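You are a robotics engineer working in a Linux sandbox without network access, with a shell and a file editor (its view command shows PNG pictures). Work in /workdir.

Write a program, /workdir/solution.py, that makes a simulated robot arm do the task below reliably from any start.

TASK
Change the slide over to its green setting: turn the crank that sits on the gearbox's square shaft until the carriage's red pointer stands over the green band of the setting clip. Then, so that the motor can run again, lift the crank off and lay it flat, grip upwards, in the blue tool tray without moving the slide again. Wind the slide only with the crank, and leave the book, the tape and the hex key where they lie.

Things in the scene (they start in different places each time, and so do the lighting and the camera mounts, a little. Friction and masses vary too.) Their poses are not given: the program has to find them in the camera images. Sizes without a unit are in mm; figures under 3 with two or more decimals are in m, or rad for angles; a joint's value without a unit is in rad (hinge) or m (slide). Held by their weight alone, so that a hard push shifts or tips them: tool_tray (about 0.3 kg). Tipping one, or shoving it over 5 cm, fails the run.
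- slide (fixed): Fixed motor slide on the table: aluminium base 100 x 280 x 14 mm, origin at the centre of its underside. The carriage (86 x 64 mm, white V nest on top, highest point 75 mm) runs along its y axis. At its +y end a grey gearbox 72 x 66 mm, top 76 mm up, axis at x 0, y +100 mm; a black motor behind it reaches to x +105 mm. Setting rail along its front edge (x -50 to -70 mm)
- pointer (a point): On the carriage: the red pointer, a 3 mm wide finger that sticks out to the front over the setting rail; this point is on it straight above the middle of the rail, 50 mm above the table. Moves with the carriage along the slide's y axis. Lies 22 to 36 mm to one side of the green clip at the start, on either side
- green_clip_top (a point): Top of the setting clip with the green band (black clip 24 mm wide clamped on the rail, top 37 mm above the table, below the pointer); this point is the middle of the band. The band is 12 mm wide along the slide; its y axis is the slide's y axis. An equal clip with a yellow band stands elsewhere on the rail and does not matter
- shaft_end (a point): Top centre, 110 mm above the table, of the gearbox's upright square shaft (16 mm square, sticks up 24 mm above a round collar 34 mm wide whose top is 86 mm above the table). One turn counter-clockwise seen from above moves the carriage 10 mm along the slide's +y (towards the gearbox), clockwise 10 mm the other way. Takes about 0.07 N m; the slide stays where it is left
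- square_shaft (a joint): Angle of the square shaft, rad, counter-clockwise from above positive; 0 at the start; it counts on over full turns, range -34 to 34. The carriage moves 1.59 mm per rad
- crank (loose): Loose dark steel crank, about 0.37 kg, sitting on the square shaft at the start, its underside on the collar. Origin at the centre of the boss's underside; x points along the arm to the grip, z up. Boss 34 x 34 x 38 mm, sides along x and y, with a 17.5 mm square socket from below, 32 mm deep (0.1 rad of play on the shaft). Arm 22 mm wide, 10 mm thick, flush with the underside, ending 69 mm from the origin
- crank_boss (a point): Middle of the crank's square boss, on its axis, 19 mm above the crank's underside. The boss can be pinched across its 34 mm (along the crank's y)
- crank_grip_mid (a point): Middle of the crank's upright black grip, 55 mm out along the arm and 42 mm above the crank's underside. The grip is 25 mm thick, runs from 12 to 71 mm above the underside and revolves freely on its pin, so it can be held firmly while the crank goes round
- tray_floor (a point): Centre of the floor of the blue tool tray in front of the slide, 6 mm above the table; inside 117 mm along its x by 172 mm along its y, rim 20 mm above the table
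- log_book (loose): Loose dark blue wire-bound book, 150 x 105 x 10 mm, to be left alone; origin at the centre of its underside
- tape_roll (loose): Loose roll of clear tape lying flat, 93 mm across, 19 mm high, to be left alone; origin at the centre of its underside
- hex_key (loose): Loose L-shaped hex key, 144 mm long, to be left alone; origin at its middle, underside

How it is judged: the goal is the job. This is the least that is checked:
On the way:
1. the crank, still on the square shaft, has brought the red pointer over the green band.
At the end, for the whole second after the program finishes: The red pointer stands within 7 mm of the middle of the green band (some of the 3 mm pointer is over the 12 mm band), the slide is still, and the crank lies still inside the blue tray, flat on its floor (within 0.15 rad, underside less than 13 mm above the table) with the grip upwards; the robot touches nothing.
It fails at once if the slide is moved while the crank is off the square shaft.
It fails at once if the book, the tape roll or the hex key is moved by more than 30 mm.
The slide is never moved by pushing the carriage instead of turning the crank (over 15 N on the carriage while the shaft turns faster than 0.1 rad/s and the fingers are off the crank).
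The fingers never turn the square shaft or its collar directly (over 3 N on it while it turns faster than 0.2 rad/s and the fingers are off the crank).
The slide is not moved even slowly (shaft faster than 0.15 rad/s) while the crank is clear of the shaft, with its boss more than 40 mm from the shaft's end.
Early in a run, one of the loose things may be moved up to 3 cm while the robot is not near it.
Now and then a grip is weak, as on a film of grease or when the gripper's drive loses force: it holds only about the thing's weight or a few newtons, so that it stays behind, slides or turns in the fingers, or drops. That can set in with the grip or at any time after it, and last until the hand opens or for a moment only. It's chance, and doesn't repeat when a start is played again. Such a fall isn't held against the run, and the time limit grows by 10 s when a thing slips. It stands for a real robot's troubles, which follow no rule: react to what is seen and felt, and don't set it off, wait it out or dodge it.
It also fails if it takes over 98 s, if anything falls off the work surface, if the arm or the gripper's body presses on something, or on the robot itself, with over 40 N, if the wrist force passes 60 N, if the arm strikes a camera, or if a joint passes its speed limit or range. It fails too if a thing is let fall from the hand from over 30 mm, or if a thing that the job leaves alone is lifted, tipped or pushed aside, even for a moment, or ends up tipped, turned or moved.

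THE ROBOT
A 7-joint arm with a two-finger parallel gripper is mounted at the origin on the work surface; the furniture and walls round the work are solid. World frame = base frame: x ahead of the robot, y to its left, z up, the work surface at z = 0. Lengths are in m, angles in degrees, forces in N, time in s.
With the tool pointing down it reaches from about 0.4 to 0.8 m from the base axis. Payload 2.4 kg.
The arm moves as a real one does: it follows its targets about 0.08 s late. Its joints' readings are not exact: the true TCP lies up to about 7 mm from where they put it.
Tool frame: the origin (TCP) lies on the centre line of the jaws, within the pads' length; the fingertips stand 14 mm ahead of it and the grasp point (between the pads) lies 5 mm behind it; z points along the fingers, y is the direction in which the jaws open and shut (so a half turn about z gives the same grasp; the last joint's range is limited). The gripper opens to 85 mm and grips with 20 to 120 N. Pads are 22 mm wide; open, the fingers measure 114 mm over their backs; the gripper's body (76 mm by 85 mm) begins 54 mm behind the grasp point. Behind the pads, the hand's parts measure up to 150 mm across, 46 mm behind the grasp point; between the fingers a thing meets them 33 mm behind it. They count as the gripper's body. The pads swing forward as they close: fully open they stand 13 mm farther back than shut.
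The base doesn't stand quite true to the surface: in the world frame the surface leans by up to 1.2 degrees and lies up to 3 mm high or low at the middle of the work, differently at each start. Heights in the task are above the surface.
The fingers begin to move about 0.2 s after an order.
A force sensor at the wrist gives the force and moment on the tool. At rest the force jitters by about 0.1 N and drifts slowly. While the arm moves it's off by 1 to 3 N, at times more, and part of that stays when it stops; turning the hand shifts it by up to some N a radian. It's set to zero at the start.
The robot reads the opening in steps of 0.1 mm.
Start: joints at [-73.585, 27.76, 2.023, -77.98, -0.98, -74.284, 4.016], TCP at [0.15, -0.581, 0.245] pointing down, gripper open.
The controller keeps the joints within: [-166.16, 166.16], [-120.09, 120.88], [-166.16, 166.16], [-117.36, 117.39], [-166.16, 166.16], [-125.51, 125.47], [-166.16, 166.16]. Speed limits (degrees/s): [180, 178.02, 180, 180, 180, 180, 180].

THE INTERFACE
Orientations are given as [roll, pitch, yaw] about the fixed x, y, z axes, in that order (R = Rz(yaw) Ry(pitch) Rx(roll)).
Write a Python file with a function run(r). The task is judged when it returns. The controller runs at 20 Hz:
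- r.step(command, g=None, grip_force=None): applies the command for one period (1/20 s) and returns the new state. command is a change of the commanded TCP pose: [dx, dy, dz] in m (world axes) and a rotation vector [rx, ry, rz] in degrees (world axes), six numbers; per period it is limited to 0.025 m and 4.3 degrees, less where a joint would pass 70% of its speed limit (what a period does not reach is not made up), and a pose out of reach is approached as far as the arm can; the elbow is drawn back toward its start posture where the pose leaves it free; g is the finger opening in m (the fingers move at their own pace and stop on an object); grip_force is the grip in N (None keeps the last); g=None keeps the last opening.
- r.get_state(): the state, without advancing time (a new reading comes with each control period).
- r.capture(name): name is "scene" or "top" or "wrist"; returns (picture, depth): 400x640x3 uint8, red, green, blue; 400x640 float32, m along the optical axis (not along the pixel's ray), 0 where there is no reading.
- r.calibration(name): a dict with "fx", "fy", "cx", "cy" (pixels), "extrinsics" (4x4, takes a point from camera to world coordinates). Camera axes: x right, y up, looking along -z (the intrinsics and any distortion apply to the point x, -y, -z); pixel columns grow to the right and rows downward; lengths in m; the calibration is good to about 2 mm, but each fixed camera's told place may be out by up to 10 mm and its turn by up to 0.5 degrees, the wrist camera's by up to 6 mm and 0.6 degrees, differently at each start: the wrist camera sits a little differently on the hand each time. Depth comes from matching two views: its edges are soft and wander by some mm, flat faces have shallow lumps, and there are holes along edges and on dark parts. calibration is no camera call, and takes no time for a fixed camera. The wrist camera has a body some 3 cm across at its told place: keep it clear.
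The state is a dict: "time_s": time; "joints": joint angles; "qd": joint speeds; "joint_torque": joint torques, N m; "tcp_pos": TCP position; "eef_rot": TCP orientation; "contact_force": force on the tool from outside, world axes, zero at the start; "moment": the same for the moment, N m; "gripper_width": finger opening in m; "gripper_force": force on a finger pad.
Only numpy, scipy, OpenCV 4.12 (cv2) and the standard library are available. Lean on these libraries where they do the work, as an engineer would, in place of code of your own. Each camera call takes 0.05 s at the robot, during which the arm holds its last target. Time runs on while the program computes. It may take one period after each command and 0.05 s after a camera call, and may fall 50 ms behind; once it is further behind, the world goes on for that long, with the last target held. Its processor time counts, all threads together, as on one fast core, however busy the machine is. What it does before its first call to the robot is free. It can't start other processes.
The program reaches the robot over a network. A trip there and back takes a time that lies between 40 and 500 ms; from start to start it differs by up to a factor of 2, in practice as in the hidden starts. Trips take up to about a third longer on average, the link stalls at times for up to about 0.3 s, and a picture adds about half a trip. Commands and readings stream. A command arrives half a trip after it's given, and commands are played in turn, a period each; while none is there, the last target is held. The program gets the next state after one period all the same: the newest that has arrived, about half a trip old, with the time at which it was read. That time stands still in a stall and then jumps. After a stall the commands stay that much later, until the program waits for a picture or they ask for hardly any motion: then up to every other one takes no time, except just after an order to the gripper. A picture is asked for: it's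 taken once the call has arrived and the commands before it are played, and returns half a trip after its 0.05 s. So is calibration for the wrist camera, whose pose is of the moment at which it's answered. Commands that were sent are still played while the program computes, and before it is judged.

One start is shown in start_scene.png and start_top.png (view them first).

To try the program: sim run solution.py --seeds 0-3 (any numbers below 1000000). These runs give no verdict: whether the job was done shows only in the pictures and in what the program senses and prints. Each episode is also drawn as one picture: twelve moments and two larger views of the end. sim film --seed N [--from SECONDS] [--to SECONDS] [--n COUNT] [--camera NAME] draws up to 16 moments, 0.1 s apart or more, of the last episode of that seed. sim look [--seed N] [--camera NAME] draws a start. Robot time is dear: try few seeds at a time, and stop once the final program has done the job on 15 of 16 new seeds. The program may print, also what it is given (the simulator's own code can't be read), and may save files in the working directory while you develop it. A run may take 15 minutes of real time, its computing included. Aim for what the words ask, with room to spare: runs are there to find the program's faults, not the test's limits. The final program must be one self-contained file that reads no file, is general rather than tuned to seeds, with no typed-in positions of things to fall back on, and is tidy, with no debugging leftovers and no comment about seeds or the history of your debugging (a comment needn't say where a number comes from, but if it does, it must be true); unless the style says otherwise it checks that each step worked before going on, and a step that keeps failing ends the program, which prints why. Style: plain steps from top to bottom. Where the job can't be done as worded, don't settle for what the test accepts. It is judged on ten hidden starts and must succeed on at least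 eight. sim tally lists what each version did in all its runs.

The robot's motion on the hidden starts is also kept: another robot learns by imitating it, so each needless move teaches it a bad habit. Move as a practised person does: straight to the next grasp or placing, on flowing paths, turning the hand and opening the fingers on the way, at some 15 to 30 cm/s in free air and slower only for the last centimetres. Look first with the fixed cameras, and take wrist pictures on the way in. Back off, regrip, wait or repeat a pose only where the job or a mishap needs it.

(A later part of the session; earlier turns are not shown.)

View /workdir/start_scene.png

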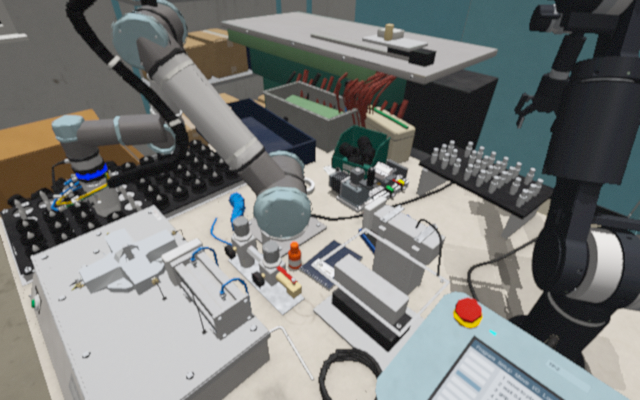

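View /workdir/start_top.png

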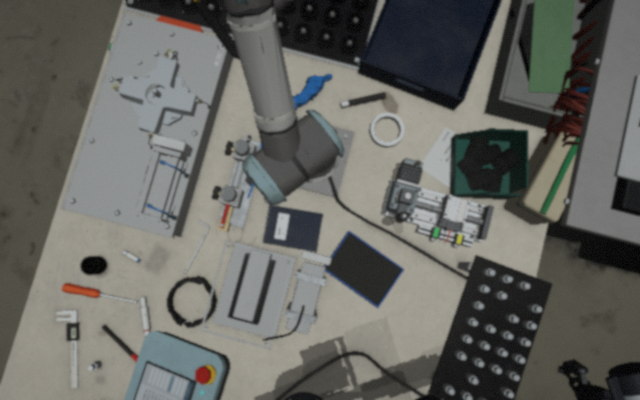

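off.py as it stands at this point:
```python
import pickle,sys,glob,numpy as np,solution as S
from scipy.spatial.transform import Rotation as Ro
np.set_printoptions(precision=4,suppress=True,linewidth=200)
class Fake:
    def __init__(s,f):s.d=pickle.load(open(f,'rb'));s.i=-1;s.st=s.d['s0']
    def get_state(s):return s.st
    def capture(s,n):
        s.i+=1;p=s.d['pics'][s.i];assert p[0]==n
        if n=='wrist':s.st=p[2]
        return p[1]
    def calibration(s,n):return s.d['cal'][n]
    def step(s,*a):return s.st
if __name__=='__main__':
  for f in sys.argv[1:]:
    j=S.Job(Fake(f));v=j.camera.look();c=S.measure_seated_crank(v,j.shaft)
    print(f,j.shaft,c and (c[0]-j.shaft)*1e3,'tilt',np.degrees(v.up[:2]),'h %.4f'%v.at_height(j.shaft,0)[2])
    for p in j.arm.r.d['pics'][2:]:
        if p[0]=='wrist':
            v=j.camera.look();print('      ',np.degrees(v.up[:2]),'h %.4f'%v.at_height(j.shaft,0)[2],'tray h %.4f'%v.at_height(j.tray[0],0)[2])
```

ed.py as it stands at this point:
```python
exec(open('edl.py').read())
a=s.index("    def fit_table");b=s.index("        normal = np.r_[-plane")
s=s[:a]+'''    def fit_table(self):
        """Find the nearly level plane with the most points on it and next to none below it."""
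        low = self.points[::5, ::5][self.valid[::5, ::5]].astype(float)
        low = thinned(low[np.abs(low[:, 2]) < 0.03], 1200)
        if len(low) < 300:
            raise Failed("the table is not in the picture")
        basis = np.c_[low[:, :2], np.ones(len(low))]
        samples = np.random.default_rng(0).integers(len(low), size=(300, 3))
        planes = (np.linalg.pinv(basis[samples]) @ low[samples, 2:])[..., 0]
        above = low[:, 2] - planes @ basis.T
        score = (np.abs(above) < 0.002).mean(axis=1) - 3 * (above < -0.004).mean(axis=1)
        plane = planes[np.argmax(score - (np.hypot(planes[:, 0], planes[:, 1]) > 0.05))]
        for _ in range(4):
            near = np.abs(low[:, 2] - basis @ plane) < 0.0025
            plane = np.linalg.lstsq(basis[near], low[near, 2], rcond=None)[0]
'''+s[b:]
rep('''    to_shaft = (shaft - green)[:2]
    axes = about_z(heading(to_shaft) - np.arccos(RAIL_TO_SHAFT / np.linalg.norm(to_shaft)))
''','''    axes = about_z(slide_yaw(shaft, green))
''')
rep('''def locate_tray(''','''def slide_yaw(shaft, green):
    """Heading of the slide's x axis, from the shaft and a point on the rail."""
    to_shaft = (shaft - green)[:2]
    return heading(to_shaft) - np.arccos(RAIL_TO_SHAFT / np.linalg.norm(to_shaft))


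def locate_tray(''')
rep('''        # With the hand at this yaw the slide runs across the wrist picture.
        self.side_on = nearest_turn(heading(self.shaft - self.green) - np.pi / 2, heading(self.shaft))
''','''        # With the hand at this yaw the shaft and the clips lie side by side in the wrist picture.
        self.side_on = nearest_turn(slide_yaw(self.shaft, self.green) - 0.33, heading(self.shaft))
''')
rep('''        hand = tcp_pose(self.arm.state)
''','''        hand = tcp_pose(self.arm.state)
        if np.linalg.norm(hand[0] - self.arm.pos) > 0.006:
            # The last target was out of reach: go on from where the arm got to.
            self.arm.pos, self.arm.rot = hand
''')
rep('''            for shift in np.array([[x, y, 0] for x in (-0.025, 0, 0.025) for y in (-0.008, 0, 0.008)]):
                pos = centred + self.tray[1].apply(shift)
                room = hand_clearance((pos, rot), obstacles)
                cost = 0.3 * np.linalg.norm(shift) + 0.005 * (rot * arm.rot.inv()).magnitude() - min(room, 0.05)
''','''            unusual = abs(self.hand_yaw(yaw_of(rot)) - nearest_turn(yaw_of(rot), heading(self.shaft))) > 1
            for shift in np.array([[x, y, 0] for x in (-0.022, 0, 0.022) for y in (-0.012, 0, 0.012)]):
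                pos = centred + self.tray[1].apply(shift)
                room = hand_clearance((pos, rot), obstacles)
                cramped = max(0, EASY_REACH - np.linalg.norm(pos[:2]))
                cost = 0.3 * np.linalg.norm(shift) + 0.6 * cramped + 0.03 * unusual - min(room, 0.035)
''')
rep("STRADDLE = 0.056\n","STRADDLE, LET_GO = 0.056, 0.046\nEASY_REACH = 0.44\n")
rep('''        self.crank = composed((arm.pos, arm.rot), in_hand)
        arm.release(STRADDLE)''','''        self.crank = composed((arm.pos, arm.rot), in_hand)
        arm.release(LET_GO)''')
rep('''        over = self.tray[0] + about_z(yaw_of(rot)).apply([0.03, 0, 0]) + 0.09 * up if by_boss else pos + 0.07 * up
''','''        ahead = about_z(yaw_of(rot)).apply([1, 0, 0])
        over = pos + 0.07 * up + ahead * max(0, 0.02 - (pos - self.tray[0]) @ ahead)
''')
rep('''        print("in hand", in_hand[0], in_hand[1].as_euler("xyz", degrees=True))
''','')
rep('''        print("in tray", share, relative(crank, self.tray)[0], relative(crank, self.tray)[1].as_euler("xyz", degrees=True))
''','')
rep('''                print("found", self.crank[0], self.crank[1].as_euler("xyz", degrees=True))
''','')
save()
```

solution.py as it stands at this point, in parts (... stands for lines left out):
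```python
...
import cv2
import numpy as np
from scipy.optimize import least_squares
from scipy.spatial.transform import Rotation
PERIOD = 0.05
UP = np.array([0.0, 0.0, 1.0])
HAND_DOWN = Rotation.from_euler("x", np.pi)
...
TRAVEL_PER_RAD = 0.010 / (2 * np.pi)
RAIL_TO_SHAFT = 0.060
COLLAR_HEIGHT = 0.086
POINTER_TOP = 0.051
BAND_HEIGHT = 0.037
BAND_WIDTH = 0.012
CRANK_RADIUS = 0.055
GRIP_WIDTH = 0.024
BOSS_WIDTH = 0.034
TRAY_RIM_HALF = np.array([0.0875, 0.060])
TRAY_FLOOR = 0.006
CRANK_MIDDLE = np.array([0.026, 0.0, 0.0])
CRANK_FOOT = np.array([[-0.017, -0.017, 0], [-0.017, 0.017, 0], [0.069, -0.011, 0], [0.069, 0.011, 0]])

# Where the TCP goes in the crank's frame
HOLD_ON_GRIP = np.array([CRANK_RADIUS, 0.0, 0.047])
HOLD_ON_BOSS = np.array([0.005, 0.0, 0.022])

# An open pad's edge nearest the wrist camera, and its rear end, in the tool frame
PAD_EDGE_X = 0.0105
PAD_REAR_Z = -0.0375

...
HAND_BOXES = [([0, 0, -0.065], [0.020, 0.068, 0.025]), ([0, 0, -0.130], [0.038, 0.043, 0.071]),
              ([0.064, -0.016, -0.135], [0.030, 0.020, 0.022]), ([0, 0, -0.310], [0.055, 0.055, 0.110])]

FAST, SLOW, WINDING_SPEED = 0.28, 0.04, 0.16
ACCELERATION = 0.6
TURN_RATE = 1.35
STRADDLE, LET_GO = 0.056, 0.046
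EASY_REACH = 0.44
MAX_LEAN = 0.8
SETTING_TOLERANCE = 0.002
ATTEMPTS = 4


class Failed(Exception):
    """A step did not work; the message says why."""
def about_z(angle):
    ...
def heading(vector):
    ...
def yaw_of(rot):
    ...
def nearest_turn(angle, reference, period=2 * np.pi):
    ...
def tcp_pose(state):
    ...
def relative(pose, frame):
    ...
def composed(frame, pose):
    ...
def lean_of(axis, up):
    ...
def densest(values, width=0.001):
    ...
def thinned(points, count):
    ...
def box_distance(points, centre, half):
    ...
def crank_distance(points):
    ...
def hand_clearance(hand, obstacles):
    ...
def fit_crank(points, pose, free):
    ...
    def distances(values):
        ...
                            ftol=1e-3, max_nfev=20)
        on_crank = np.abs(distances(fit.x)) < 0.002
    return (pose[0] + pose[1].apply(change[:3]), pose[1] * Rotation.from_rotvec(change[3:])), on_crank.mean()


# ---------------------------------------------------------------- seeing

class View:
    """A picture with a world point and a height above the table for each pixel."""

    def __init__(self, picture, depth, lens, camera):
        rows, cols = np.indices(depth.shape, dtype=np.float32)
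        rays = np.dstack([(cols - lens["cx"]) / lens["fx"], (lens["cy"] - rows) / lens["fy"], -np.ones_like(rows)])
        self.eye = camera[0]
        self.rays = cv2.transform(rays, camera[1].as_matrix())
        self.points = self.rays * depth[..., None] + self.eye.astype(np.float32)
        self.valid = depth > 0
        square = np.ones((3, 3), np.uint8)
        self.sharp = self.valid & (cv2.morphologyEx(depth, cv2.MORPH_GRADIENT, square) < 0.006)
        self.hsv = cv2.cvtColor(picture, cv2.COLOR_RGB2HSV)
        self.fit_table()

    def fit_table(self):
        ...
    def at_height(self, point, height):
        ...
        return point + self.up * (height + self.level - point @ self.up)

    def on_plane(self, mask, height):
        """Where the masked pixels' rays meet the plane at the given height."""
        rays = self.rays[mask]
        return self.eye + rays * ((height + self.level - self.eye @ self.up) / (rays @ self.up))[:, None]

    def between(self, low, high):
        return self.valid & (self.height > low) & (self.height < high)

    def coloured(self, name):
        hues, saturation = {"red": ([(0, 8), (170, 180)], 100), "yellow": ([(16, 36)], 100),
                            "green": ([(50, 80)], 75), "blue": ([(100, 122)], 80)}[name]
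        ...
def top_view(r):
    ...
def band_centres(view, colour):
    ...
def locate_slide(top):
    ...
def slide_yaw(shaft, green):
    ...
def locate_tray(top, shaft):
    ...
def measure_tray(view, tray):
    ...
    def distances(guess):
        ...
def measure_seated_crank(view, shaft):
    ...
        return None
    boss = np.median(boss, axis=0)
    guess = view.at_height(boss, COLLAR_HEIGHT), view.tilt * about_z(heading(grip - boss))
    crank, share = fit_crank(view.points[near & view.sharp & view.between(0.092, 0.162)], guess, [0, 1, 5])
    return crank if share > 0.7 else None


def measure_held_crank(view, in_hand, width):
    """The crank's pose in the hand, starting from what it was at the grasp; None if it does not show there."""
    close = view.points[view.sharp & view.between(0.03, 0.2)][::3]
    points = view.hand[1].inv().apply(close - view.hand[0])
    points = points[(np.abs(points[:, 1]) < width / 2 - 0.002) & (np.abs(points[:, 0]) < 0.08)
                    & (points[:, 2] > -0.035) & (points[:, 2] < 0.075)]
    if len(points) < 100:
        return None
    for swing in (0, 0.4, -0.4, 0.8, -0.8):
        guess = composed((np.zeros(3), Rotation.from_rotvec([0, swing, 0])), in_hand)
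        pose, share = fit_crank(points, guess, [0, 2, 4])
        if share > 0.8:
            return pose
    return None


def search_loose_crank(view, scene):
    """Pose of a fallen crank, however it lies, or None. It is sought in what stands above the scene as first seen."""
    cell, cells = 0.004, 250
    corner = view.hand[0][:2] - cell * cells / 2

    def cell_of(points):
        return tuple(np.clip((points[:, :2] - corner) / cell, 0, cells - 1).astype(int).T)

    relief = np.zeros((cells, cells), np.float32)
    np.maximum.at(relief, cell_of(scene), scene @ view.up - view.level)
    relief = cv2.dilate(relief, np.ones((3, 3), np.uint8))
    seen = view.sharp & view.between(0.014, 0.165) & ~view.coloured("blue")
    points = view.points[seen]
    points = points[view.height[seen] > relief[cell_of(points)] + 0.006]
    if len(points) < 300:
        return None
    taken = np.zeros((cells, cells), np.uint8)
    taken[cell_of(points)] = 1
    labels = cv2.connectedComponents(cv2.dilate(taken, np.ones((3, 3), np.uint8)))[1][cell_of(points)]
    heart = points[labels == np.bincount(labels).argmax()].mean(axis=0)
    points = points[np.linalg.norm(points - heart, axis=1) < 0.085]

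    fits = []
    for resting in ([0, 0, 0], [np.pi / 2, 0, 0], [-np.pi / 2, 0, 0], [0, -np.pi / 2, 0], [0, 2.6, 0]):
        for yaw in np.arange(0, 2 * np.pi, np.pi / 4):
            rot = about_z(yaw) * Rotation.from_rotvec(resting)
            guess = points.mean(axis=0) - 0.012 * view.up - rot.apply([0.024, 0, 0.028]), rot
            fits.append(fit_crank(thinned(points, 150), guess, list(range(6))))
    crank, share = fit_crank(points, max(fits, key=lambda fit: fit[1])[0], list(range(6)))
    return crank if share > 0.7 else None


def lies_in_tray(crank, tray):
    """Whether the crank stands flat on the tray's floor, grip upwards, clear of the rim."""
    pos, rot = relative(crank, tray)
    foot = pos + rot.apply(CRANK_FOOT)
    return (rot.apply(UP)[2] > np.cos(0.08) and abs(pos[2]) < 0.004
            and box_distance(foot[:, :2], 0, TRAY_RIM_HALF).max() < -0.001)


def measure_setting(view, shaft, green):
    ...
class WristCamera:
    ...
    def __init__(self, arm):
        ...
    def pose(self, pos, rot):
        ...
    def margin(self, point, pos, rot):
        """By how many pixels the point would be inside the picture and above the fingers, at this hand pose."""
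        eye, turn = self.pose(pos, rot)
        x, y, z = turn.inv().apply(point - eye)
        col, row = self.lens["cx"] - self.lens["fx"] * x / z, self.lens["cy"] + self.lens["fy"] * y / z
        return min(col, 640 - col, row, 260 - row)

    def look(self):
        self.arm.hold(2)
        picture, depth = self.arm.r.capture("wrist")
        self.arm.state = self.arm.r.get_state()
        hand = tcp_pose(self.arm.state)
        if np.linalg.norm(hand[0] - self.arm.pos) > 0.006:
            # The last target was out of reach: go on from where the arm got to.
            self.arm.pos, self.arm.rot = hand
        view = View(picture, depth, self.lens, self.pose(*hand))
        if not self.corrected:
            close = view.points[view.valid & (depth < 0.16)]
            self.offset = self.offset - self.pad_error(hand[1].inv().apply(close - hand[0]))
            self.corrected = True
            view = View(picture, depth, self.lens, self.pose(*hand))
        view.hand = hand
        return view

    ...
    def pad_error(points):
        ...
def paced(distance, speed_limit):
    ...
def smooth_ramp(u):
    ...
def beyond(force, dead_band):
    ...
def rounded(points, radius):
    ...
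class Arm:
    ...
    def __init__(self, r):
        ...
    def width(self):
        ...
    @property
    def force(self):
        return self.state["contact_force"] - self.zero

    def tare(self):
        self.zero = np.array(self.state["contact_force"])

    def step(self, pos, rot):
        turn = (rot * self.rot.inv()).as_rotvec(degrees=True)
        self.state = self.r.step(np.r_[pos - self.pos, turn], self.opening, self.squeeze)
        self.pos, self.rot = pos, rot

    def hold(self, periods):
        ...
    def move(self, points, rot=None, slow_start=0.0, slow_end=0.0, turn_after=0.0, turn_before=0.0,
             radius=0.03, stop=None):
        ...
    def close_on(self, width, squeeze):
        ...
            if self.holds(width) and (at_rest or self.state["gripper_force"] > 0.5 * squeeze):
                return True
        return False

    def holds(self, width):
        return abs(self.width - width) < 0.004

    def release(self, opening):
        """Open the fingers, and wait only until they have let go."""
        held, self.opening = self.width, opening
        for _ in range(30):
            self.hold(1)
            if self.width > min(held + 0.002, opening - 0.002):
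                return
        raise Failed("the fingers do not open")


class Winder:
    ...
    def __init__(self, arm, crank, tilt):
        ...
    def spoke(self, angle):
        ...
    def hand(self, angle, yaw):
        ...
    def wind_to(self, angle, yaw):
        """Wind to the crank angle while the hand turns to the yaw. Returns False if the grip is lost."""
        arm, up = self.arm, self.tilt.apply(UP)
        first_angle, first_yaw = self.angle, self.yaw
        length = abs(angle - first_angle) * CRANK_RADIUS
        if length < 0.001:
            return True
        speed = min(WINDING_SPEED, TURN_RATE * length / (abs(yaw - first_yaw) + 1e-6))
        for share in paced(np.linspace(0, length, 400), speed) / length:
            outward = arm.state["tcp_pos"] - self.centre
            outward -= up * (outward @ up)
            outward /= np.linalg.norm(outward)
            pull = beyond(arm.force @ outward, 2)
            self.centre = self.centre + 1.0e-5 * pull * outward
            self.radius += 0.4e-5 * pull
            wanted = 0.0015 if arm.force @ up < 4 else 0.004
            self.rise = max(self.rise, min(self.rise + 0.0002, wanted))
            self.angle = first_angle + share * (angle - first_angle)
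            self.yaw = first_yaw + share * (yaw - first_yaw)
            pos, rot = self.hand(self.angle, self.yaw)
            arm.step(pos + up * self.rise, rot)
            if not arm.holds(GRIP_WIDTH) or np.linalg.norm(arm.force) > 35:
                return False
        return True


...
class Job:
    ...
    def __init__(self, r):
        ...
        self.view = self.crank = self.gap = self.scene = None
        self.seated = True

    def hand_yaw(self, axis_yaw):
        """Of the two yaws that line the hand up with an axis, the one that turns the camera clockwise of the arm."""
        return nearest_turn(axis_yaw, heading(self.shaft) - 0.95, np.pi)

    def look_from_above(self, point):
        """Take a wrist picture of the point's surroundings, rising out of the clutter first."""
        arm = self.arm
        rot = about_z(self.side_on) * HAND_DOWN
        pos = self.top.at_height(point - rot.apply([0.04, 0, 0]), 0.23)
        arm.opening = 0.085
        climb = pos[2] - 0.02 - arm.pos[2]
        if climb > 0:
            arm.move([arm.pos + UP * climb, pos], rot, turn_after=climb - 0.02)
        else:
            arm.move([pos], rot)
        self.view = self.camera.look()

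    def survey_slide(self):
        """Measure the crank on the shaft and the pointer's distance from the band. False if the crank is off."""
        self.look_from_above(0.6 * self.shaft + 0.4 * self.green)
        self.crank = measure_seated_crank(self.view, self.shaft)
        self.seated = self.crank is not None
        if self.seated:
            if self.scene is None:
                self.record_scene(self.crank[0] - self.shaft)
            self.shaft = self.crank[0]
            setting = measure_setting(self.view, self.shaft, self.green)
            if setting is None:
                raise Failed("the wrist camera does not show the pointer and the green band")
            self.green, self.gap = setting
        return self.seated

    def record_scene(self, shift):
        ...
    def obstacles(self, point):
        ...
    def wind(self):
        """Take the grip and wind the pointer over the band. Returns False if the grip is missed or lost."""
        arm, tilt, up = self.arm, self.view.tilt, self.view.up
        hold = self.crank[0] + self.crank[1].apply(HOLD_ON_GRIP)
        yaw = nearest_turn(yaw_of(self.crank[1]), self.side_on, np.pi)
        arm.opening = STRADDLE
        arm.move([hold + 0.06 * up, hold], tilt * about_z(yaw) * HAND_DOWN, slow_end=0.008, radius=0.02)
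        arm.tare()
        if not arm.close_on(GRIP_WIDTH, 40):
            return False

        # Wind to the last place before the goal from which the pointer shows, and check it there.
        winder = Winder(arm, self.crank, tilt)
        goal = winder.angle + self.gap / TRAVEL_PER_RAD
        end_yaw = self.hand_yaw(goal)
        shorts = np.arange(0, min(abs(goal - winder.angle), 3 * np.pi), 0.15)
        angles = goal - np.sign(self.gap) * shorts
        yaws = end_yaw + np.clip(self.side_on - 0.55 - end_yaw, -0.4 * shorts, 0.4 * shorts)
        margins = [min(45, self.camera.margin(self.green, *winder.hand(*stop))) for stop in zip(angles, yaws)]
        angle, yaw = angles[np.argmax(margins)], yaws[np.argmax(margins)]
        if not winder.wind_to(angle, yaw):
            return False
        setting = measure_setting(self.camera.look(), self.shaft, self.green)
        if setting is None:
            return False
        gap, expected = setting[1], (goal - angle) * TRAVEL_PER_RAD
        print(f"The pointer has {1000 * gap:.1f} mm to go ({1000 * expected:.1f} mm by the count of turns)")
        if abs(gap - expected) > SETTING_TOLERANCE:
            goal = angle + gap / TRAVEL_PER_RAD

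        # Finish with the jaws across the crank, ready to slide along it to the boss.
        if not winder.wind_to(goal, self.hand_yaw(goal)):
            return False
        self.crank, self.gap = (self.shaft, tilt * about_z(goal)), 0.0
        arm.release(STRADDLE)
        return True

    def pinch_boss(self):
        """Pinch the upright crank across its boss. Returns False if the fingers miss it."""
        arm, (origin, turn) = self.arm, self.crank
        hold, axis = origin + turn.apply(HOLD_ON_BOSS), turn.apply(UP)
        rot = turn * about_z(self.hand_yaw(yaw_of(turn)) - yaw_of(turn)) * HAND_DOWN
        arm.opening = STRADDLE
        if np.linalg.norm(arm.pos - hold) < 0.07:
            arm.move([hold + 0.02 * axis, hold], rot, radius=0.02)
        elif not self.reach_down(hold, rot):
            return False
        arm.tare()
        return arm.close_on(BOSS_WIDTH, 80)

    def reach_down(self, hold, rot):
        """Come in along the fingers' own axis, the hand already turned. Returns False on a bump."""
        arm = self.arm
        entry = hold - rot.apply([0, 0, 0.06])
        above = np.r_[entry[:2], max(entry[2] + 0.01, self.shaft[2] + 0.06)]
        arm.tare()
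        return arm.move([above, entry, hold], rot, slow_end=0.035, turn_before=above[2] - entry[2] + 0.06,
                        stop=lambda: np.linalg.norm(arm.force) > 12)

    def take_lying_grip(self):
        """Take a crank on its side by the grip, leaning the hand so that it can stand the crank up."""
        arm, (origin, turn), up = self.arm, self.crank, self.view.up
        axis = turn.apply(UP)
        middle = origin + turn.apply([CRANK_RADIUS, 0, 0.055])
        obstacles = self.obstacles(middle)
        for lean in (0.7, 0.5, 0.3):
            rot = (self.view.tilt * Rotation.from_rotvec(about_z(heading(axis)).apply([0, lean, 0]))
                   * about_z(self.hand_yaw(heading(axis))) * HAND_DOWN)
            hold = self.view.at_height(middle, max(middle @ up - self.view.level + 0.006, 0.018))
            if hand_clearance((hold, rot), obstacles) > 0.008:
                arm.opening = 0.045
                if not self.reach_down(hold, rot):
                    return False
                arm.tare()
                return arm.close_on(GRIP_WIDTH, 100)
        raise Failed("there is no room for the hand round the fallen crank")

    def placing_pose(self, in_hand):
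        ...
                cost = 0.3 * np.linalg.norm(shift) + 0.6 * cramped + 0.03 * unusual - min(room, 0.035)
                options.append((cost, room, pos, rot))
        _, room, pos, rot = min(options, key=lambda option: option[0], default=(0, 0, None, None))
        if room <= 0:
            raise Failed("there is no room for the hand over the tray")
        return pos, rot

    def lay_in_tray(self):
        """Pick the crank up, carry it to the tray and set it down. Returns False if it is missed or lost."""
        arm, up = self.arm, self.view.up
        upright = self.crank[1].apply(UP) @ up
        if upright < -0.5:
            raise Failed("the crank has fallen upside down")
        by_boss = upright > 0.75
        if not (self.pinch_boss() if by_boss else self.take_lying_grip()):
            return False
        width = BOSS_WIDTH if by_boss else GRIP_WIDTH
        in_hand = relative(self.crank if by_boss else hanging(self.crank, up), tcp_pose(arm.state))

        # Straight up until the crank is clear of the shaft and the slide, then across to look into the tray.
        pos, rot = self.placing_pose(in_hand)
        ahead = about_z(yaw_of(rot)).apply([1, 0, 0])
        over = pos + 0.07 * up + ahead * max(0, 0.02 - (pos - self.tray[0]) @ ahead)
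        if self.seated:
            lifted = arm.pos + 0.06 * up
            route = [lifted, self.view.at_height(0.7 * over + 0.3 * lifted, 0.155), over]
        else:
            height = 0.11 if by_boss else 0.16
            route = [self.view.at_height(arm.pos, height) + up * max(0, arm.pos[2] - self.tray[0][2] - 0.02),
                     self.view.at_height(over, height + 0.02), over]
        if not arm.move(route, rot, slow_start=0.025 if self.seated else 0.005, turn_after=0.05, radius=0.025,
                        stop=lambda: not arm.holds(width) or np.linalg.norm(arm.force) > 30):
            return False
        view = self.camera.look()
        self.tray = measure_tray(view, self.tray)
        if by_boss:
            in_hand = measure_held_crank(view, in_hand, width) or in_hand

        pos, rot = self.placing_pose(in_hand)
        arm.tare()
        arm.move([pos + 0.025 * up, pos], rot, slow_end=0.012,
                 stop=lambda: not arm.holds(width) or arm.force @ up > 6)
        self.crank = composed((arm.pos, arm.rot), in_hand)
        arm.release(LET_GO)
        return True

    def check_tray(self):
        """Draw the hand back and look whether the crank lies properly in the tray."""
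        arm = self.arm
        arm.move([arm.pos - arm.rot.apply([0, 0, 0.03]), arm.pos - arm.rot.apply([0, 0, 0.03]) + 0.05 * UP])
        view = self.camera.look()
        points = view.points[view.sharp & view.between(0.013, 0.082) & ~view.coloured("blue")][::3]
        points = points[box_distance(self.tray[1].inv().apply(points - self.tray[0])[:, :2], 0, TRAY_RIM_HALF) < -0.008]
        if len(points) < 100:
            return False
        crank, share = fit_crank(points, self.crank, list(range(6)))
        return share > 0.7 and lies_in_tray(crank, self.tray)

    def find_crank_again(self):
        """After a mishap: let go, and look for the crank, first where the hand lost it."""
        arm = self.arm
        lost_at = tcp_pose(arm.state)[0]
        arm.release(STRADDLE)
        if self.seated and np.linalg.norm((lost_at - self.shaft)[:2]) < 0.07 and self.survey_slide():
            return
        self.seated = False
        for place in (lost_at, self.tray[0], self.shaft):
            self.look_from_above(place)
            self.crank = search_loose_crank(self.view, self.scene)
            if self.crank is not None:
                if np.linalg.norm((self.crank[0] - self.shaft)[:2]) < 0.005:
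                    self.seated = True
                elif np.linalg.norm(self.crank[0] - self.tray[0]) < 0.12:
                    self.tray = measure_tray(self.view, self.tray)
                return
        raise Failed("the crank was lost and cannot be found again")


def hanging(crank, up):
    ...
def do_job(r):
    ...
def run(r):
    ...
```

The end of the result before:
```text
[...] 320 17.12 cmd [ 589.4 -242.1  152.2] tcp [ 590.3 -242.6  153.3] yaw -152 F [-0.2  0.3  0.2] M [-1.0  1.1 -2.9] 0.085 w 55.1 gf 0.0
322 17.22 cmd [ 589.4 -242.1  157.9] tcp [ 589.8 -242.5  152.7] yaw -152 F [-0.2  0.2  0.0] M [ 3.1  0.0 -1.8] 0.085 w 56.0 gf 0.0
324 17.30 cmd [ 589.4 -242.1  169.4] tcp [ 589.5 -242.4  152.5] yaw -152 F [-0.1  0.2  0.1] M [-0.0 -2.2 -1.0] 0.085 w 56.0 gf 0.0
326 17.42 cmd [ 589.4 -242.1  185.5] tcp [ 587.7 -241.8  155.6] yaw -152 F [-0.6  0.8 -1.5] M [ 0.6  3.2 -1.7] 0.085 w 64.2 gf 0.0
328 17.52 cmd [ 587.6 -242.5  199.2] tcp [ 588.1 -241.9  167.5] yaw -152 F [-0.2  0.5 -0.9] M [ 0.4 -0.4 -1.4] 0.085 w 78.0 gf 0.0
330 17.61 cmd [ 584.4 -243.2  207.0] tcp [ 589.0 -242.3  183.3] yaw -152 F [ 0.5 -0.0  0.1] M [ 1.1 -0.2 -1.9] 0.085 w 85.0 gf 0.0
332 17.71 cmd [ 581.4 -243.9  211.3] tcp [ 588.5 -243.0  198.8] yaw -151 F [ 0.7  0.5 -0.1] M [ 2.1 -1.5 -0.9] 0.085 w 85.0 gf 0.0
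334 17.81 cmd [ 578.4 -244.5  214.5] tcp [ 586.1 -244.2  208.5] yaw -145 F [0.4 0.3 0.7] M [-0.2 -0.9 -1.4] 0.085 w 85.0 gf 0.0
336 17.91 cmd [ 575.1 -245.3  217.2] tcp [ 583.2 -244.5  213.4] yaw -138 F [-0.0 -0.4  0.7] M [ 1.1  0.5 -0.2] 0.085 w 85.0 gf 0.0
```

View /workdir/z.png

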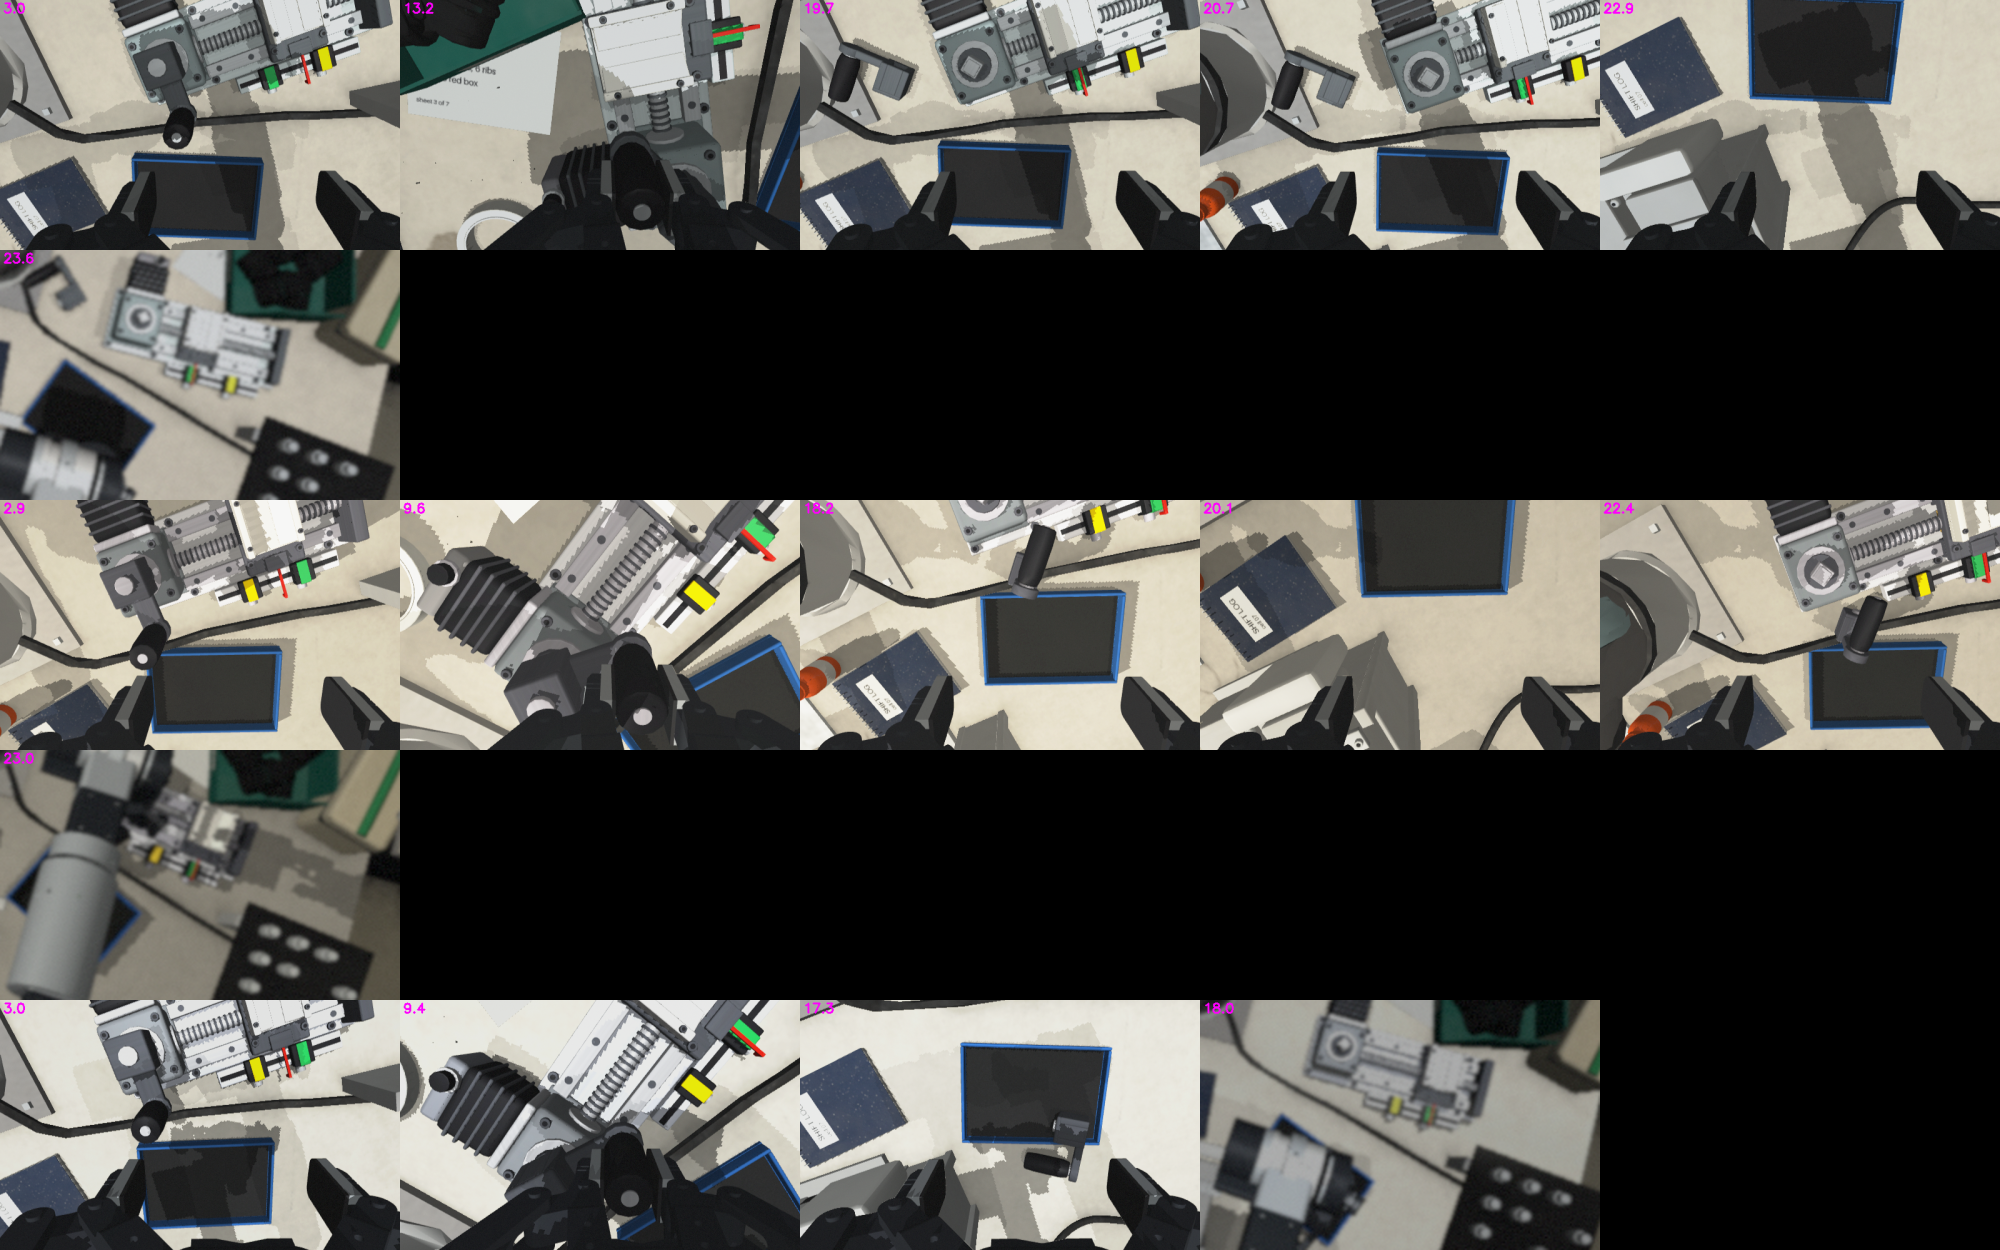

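```bash
cd /workdir; cat > ed.py <<'E'
exec(open('edl.py').read())
a=s.index("def search_loose_crank");b=s.index("def lies_in_tray")
s=s[:a]+'''def new_dark_lumps(view, scene):
    """Point clusters, largest first, of dark things that stand above the scene as it was first seen."""
    cell, cells = 0.004, 250
    corner = view.hand[0][:2] - cell * cells / 2

    def cell_of(points):
        return tuple(np.clip((points[:, :2] - corner) / cell, 0, cells - 1).astype(int).T)

    relief = np.zeros((cells, cells), np.float32)
    np.maximum.at(relief, cell_of(scene), scene @ view.up - view.level)
    relief = cv2.dilate(relief, np.ones((3, 3), np.uint8))
    light = view.hsv[..., 2]
    dark = light < 0.7 * np.median(light[view.between(-0.002, 0.002)])
    seen = view.sharp & view.between(0.014, 0.165) & dark & ~view.coloured("blue")
    points = view.points[seen]
    points = points[view.height[seen] > relief[cell_of(points)] + 0.005]
    taken = np.zeros((cells, cells), np.uint8)
    taken[cell_of(points)] = 1
    labels = cv2.connectedComponents(cv2.dilate(taken, np.ones((7, 7), np.uint8)))[1][cell_of(points)]
    sizes = np.bincount(labels, minlength=1)
    return [points[labels == label] for label in np.argsort(-sizes)[:3] if sizes[label] > 300]


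def search_loose_crank(view, scene):
    """Pose of a fallen crank, however it lies, or None."""
    for points in new_dark_lumps(view, scene):
        fits = []
        for resting in ([0, 0, 0], [np.pi / 2, 0, 0], [-np.pi / 2, 0, 0], [0, -np.pi / 2, 0], [0, 2.6, 0]):
            for yaw in np.arange(0, 2 * np.pi, np.pi / 4):
                rot = about_z(yaw) * Rotation.from_rotvec(resting)
                middle = np.r_[np.median(points[:, :2], axis=0), np.percentile(points[:, 2], 97)]
                guess = middle - rot.apply([0.026, 0, 0.028]) * [1, 1, 0] - UP * rot.apply(CRANK_TOPS)[:, 2].max(), rot
                fits.append(fit_crank(thinned(points, 150), guess, ALL_FREE))
        fits = [fit for fit in fits if (fit[0][0] + fit[0][1].apply(CRANK_TOPS)).dot(view.up).min() > view.level - 0.005]
        if fits:
            crank, share = fit_crank(points, max(fits, key=lambda fit: fit[1])[0], ALL_FREE)
            along = crank[1].inv().apply(points - crank[0])[:, 0]
            if share > 0.75 and min(np.sum(along < 0.02), np.sum(along > 0.04)) > 30:
                return crank
    return None


'''+s[b:]
s=s.replace("list(range(6))","ALL_FREE").replace("CRANK_TOPS","CRANK_CORNERS")
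rep('''
# Where the TCP''','''CRANK_CORNERS = np.vstack([CRANK_FOOT, CRANK_FOOT + [[0, 0, 0.038], [0, 0, 0.038], [0, 0, 0.068], [0, 0, 0.068]]])
ALL_FREE = [0, 1, 2, 3, 4, 5]

# Where the TCP''')
save()
E
python3 ed.py; cat > t3.py <<'E'
from off import *
import time
for f in sys.argv[1:]:
    j=S.Job(Fake(f));j.look_from_above=lambda p:setattr(j,'view',j.camera.look());j.survey_slide();j.camera.look()
    print(f)
    for p in j.arm.r.d['pics'][3:]:
        if p[0]!='wrist':continue
        v=j.camera.look();t=time.process_time();print('  lumps',[(len(l),l.mean(0)) for l in S.new_dark_lumps(v,j.scene)])
        c=S.search_loose_crank(v,j.scene);print('   ',c and (c[0],c[1].as_euler('xyz',degrees=True)),time.process_time()-t)
        if c:
            ax=c[1].apply(S.UP);m=c[0]+c[1].apply([.055,0,.055]);ob=j.obstacles(m)
            for lean in (.5,.25,0,-.2):
                print('      ',lean,[round(S.hand_clearance((m+[0,0,.006],S.Rotation.from_rotvec(S.about_z(S.heading(ax)).apply([0,lean,0]))*S.about_z(j.hand_yaw(S.heading(ax))+k)*S.HAND_DOWN),ob),3) for k in(0,np.pi)])
E
OMP_NUM_THREADS=1 python3 t3.py d/r5404939953.pkl d/r5444781523.pkl d/r5484041037.pkl
```

```text
d/r5404939953.pkl
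  lumps [(4551, array([ 0.6427, -0.1252,  0.0331], dtype=float32)), (3053, array([ 0.5781, -0.2439,  0.0834], dtype=float32)), (1510, array([ 0.5444, -0.3235,  0.0535], dtype=float32))]
    (array([ 0.6328, -0.1563,  0.0171]), array([-89.7089,  -5.8919,  32.6608])) 0.896918605
       0.5 [np.float64(-0.025), np.float64(-0.025)]
       0.25 [np.float64(-0.023), np.float64(-0.023)]
       0 [np.float64(-0.022), np.float64(-0.022)]
       -0.2 [np.float64(-0.019), np.float64(-0.019)]
  lumps [(4380, array([ 0.6442, -0.1253,  0.0339], dtype=float32)), (2628, array([ 0.5797, -0.2434,  0.0834], dtype=float32)), (2081, array([ 0.5555, -0.3234,  0.0553], dtype=float32))]
    (array([ 0.6329, -0.1574,  0.0178]), array([-89.8   ,  -5.9666,  32.3954])) 0.730392079
       0.5 [np.float64(-0.025), np.float64(-0.025)]
       0.25 [np.float64(-0.023), np.float64(-0.023)]
       0 [np.float64(-0.022), np.float64(-0.022)]
       -0.2 [np.float64(-0.019), np.float64(-0.019)]
  lumps [(529, array([0.4012, 0.0944, 0.1184], dtype=float32)), (433, array([ 0.3393, -0.0348,  0.0897], dtype=float32))]
    (array([ 0.3495, -0.0267,  0.1217]), array([-84.5082,  83.992 , 171.17  ])) 1.6464116990000002
       0.5 [np.float64(0.041), np.float64(0.03)]
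       0.25 [np.float64(0.024), np.float64(0.006)]
       0 [np.float64(0.004), np.float64(-0.014)]
       -0.2 [np.float64(-0.009), np.float64(-0.017)]
d/r5444781523.pkl
  lumps [(4819, array([ 0.5379, -0.2187,  0.0832], dtype=float32))]
    (array([ 0.591 , -0.2255,  0.0734]), array([  89.1736,   -2.922 , -148.5844])) 0.7343526499999999
       0.5 [np.float64(0.049), np.float64(0.028)]
       0.25 [np.float64(0.053), np.float64(0.053)]
       0 [np.float64(0.047), np.float64(0.047)]
       -0.2 [np.float64(0.042), np.float64(0.042)]
  lumps [(3441, array([ 0.3615, -0.0434,  0.1326], dtype=float32))]
    None 0.7513470010000001
  lumps [(5296, array([ 0.5493, -0.2188,  0.0809], dtype=float32)), (1183, array([ 0.7229, -0.0792,  0.0775], dtype=float32)), (480, array([ 0.5086, -0.3817,  0.0573], dtype=float32))]
    None 2.3545468509999994
d/r5484041037.pkl
  lumps [(3771, array([ 0.3131, -0.1824,  0.0343], dtype=float32)), (463, array([ 0.4255, -0.065 ,  0.154 ], dtype=float32))]
    (array([ 0.3106, -0.2175,  0.0281]), array([105.6538,  -0.1302, 138.3088])) 0.6956693080000012
       0.5 [np.float64(-0.025), np.float64(-0.025)]
       0.25 [np.float64(0.005), np.float64(-0.007)]
       0 [np.float64(0.045), np.float64(0.017)]
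       -0.2 [np.float64(0.062), np.float64(0.04)]
```

```bash
cd /workdir; cat > ed.py <<'E'
exec(open('edl.py').read())
rep('''        self.eye = camera[0]
''','''        self.lens, self.camera, self.eye, self.depth = lens, camera, camera[0], depth
''')
rep('''    def between(self''','''    def share_empty(self, points):
        """The share of the points that the camera looks right through."""
        col, row, depth = project(points, self.lens, self.camera)
        return np.mean(self.depth[row.clip(0, 399).astype(int), col.clip(0, 639).astype(int)] > depth + 0.005)

    def between(self''')
rep('''class View:''','''def project(points, lens, camera):
    """Column, row and depth at which the camera sees the points."""
    x, y, z = camera[1].inv().apply(points - camera[0]).T
    return lens["cx"] - lens["fx"] * x / z, lens["cy"] + lens["fy"] * y / z, -z


class View:''')
rep('''        eye, turn = self.pose(pos, rot)
        x, y, z = turn.inv().apply(point - eye)
        col, row = self.lens["cx"] - self.lens["fx"] * x / z, self.lens["cy"] + self.lens["fy"] * y / z
''','''        col, row, _ = project(point, self.lens, self.pose(pos, rot))
''')
rep("if sizes[label] > 300]","if sizes[label] > 900]")
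a=s.index("def search_loose_crank");b=s.index("def lies_in_tray")
s=s[:a]+'''def search_loose_crank(view, scene):
    """Pose of a fallen crank, however it lies, or None."""
    grid = np.mgrid[-0.014:0.069:0.007, -0.014:0.015:0.007, 0.003:0.07:0.007].reshape(3, -1).T
    body = grid[crank_distance(grid) < -0.002]

    def merit(fit):
        (origin, turn), share = fit
        placed = origin + turn.apply(body)
        lowest = (placed @ view.up).min() - view.level
        return share - view.share_empty(placed) - (not -0.003 < lowest < 0.095)

    for points in new_dark_lumps(view, scene):
        summit = np.r_[np.median(points[:, :2], axis=0), np.percentile(points[:, 2], 97)]
        fits = []
        for resting in ([0, 0, 0], [np.pi / 2, 0, 0], [-np.pi / 2, 0, 0], [0, -np.pi / 2, 0], [0, 2.6, 0]):
            for yaw in np.arange(0, 2 * np.pi, np.pi / 4):
                turn = about_z(yaw) * Rotation.from_rotvec(resting)
                turned = turn.apply(body)
                guess = summit - np.r_[turned[:, :2].mean(axis=0), turned[:, 2].max() + 0.003], turn
                fits.append(fit_crank(thinned(points, 150), guess, ALL_FREE))
        best = fit_crank(points, max(fits, key=merit)[0], ALL_FREE)
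        if merit(best) > 0.75:
            return best[0]
    return None


'''+s[b:]
a=s.index("CRANK_CORNERS = ");b=s.index("ALL_FREE = ")
s=s[:a]+s[b:]
rep('''        hand = tcp_pose(self.arm.state)
        if np.linalg.norm(hand[0] - self.arm.pos) > 0.006:
            # The last target was out of reach: go on from where the arm got to.
            self.arm.pos, self.arm.rot = hand
''','''        hand = self.arm.resting_pose()
''')
rep('''        self.arm.state = self.arm.r.get_state()
''','')
rep('''    def step(self, pos, rot):''','''    def resting_pose(self):
        """The measured pose after a pause. If the last target was out of reach, go on from here."""
        self.state = self.r.get_state()
        pose = tcp_pose(self.state)
        if np.linalg.norm(pose[0] - self.pos) > 0.006 and np.abs(self.state["qd"]).max() < 1:
            self.pos, self.rot = pose
        return pose

    def step(self, pos, rot):''')
rep('''    def release(self''','''    def grip_is_weak(self):
        return self.state["gripper_force"] < 0.3 * self.squeeze

    def release(self''')
rep("if not arm.holds(GRIP_WIDTH) or np","if not arm.holds(GRIP_WIDTH) or arm.grip_is_weak() or np")
rep("MAX_LEAN = 0.8","MAX_LEAN = 0.9")

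a=s.index("    def look_from_above");b=s.index("        self.crank = measure_seated_crank")
s=s[:a]+'''    def look_from_above(self, point, height):
        """Take a wrist picture with the TCP at this height over the point, rising out of the clutter first."""
        arm = self.arm
        pos, rot = self.top.at_height(point, height), about_z(self.side_on) * HAND_DOWN
        climb = pos[2] - 0.02 - arm.pos[2]
        if climb > 0:
            arm.move([arm.pos + UP * climb, pos], rot, turn_after=climb - 0.02)
        else:
            arm.move([pos], rot)
        self.view = self.camera.look()

    def survey_slide(self):
        """Measure the crank on the shaft and the pointer's distance from the band. False if the crank is off."""
        self.look_from_above(0.6 * self.shaft + 0.4 * self.green - about_z(self.side_on).apply([0.04, 0, 0]), 0.235)
'''+s[b:]
a=s.index("        # Wind to the last place before");b=s.index("    def pinch_boss")
s=s[:a]+'''        winder = Winder(arm, self.crank, tilt)
        goal = winder.angle + self.gap / TRAVEL_PER_RAD

        # Wind to the last place before the goal from which the pointer shows, and check it there.
        setting = None
        angle, yaw = self.place_to_check(winder, goal)
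        if angle is not None:
            if not winder.wind_to(angle, yaw):
                return False
            setting = measure_setting(self.camera.look(), self.shaft, self.green)
        if setting is not None:
            gap, expected = setting[1], (goal - angle) * TRAVEL_PER_RAD
            print(f"The pointer has {1000 * gap:.1f} mm to go ({1000 * expected:.1f} mm by the count of turns)")
            if abs(gap - expected) > SETTING_TOLERANCE:
                goal = angle + gap / TRAVEL_PER_RAD

        # Finish with the jaws across the crank, ready to slide along it to the boss.
        if not winder.wind_to(goal, self.hand_yaw(goal)):
            return False
        arm.release(STRADDLE)
        self.crank, self.gap = (self.shaft, tilt * about_z(goal)), 0.0
        return setting is not None or (self.survey_slide() and abs(self.gap) < SETTING_TOLERANCE)

    def place_to_check(self, winder, goal):
        """Crank angle and hand yaw, as near the goal as may be, at which the wrist camera sees the band."""
        end_yaw = self.hand_yaw(goal)
        shorts = np.arange(0, min(abs(goal - winder.angle), 3 * np.pi), 0.15)
        angles = goal - np.sign(goal - winder.angle) * shorts
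        yaws = end_yaw + np.clip(self.side_on - 0.55 - end_yaw, -0.4 * shorts, 0.4 * shorts)
        margins = [min(45, self.camera.margin(self.green, *winder.hand(*stop))) for stop in zip(angles, yaws)]
        best = np.argmax(margins)
        return (angles[best], yaws[best]) if margins[best] > 20 else (None, None)

'''+s[b:]
rep('''        elif not self.reach_down(hold, rot):
            return False
        arm.tare()
        return arm.close_on(BOSS_WIDTH, 80)
''','''        elif hand_clearance((hold, rot), self.obstacles(hold)) < 0:
            raise Failed("there is no room for the hand round the fallen crank")
        elif not self.reach_down(hold, rot):
            return False
        arm.tare()
        return arm.close_on(BOSS_WIDTH, 30)
''')
rep('''        entry = hold - rot.apply([0, 0, 0.06])
        above = np.r_[entry[:2], max(entry[2] + 0.01, self.shaft[2] + 0.06)]
''','''        entry = hold - rot.apply([0, 0, 0.07])
        above = np.r_[entry[:2], max(entry[2] + 0.02, self.shaft[2] + 0.1)]
''')
rep("slow_end=0.035, turn_before=above[2] - entry[2] + 0.06,","slow_end=0.025, turn_before=0.08,")
rep("for lean in (0.7, 0.5, 0.3):","for lean in (0.5, 0.25, 0.0):")
rep("arm.close_on(GRIP_WIDTH, 100)","arm.close_on(GRIP_WIDTH, 80)")
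a=s.index("    def lay_in_tray");b=s.index("    def check_tray")
s=s[:a]+'''    def pick_up(self):
        """Grasp the crank as it lies. Returns the width held, or None if the fingers miss it."""
        upright = self.crank[1].apply(UP) @ self.view.up
        if upright > 0.75:
            return BOSS_WIDTH if self.pinch_boss() else None
        if upright < -0.5:
            raise Failed("the crank has fallen upside down")
        if not self.take_lying_grip():
            return None
        self.crank = hanging(self.crank, self.view.up)
        return GRIP_WIDTH

    def carry_to_tray(self, in_hand, width):
        """Lift the crank clear and bring it over the tray, whose far end then shows. False if the crank is lost."""
        arm, up, start = self.arm, self.view.up, self.arm.pos
        pos, rot = self.placing_pose(in_hand)
        ahead = about_z(yaw_of(rot)).apply([1, 0, 0])
        over = pos + 0.07 * up + ahead * max(0, 0.02 - (pos - self.tray[0]) @ ahead)
        if self.seated:
            lifted = start + 0.06 * up
            route = [lifted, self.view.at_height(0.7 * over + 0.3 * lifted, 0.155), over]
        else:
            height = max(0.15, start @ up - self.view.level + 0.08)
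            route = [self.view.at_height(start, height), self.view.at_height(over, height), over]

        def barely_lifted():
            return np.linalg.norm(arm.pos - start) < 0.022

        def trouble():
            return not arm.holds(width) or np.linalg.norm(arm.force) > 30 or (barely_lifted() and arm.grip_is_weak())

        if arm.move(route, rot, slow_start=0.025 if self.seated else 0.01, turn_after=0.05 if self.seated else 0.08,
                    radius=0.025, stop=trouble):
            return True
        if arm.holds(width):
            if not barely_lifted():
                raise Failed("the crank struck something on the way to the tray")
            arm.move([start + 0.002 * up], slow_end=0.03)
        return False

    def lay_in_tray(self):
        """Pick the crank up, carry it to the tray and set it down. Returns False if it is missed or lost."""
        arm, up = self.arm, self.view.up
        width = self.pick_up()
        if width is None:
            return False
        in_hand = relative(self.crank, arm.resting_pose())
        if not self.carry_to_tray(in_hand, width):
            return False

        # The tray may have been moved, and the crank may have shifted in the fingers: measure both.
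        view = self.camera.look()
        if not arm.holds(width):
            return False
        self.tray = measure_tray(view, self.tray)
        seen = measure_held_crank(view, in_hand) if width == BOSS_WIDTH else None
        in_hand = seen or in_hand
        pos, rot = self.placing_pose(in_hand)
        if seen is None:
            pos = pos + 0.003 * up
        arm.tare()
        arm.move([pos + 0.03 * up, pos], rot, slow_end=0.012 if seen else 0.035, turn_before=0.02,
                 stop=lambda: not arm.holds(width) or arm.force @ up > 8)
        self.crank = composed((arm.pos, arm.rot), in_hand)
        arm.release(LET_GO)
        return True

'''+s[b:]
rep("def measure_held_crank(view, in_hand, width):","def measure_held_crank(view, in_hand):")
rep('''The crank's pose in the hand, starting''','''The pinched crank's pose in the hand, starting''')
rep("< width / 2 - 0.002)","< BOSS_WIDTH / 2 - 0.002)")
rep("            self.look_from_above(place)\n","            self.look_from_above(place, 0.27)\n")
save()
E
python3 ed.py; sed -i 's/lambda p:setattr/lambda p,h:setattr/' t3.py; OMP_NUM_THREADS=1 python3 t3.py d/r5404939953.pkl d/r5444781523.pkl d/r5484041037.pkl | grep -v float64
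cat > t4.py <<'E'
from off import *
for f in sys.argv[1:]:
    j=S.Job(Fake(f));j.look_from_above=lambda p,h:setattr(j,'view',j.camera.look())
    if not j.survey_slide():continue
    L=j.arm.r.d['log'][::3];ob=np.vstack([j.obstacles(j.shaft),j.obstacles(j.tray[0])])
    c=np.array([S.hand_clearance(S.tcp_pose(l[3]),ob) for l in L]);w=np.array([l[3]['tcp_pos'][0]>.5 for l in L])
    print(f,j.shaft,*['%.0f mm at %.1f'%(c[m].min()*1e3,np.array([l[3]['time_s'] for l in L])[m][c[m].argmin()]) for m in (w,~w)])
E
python3 t4.py d/r5[0-3]*.pkl
```

```text
d/r5404939953.pkl
  lumps [(4551, array([ 0.6427, -0.1252,  0.0331], dtype=float32)), (3053, array([ 0.5781, -0.2439,  0.0834], dtype=float32)), (1510, array([ 0.5444, -0.3235,  0.0535], dtype=float32))]
    (array([ 0.6328, -0.1563,  0.0171]), array([-89.7089,  -5.8919,  32.6608])) 0.6486519620000001
  lumps [(4380, array([ 0.6442, -0.1253,  0.0339], dtype=float32)), (2628, array([ 0.5797, -0.2434,  0.0834], dtype=float32)), (2081, array([ 0.5555, -0.3234,  0.0553], dtype=float32))]
    (array([ 0.6329, -0.1574,  0.0178]), array([-89.8   ,  -5.9666,  32.3932])) 0.612786421
  lumps []
    None 0.01613602099999989
d/r5444781523.pkl
  lumps [(4819, array([ 0.5379, -0.2187,  0.0832], dtype=float32))]
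    (array([ 0.5059, -0.1923,  0.0214]), array([ -72.6901,  -89.679 , -164.8448])) 0.6423942079999998
  lumps [(3441, array([ 0.3615, -0.0434,  0.1326], dtype=float32))]
    None 0.610560371
  lumps [(5296, array([ 0.5493, -0.2188,  0.0809], dtype=float32)), (1183, array([ 0.7229, -0.0792,  0.0775], dtype=float32))]
    None 1.3546438950000002
d/r5484041037.pkl
  lumps [(3771, array([ 0.3131, -0.1824,  0.0343], dtype=float32))]
    (array([ 0.3127, -0.2151,  0.0273]), array([105.8436,  -0.2219, 138.3147])) 0.6439128430000007
d/r5068698092.pkl [ 0.5914 -0.2059  0.0893] 33 mm at 6.0 63 mm at 16.8
d/r5069230036.pkl [ 0.5899 -0.2337  0.0879] 46 mm at 6.6 51 mm at 18.7
d/r5071440038.pkl [ 0.6062 -0.2136  0.0852] 27 mm at 5.8 60 mm at 14.7
d/r5073243732.pkl [ 0.6048 -0.2154  0.0805] 33 mm at 7.1 30 mm at 17.5
d/r5091160428.pkl [ 0.5953 -0.2343  0.0901] 48 mm at 6.0 34 mm at 15.6
d/r5092307273.pkl [ 0.5996 -0.2541  0.084 ] 52 mm at 8.8 77 mm at 16.0
d/r5216315216.pkl [ 0.6063 -0.2136  0.0852] 27 mm at 8.2 68 mm at 15.3
d/r5218000342.pkl [ 0.5952 -0.2343  0.0901] 48 mm at 8.3 5 mm at 16.3
d/r5220362823.pkl [ 0.5953 -0.2241  0.087 ] 33 mm at 11.9 54 mm at 18.9
d/r5220839465.pkl [ 0.5984 -0.2116  0.0839] 27 mm at 9.4 31 mm at 19.5
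d/r5225202525.pkl [ 0.6078 -0.2261  0.0884] 156 mm at 2.9 113 mm at 1.7
d/r5237197674.pkl [ 0.5829 -0.2294  0.0908] 55 mm at 6.8 55 mm at 15.9
d/r5368292866.pkl [ 0.6066 -0.2289  0.0885] 37 mm at 6.9 33 mm at 24.7
```

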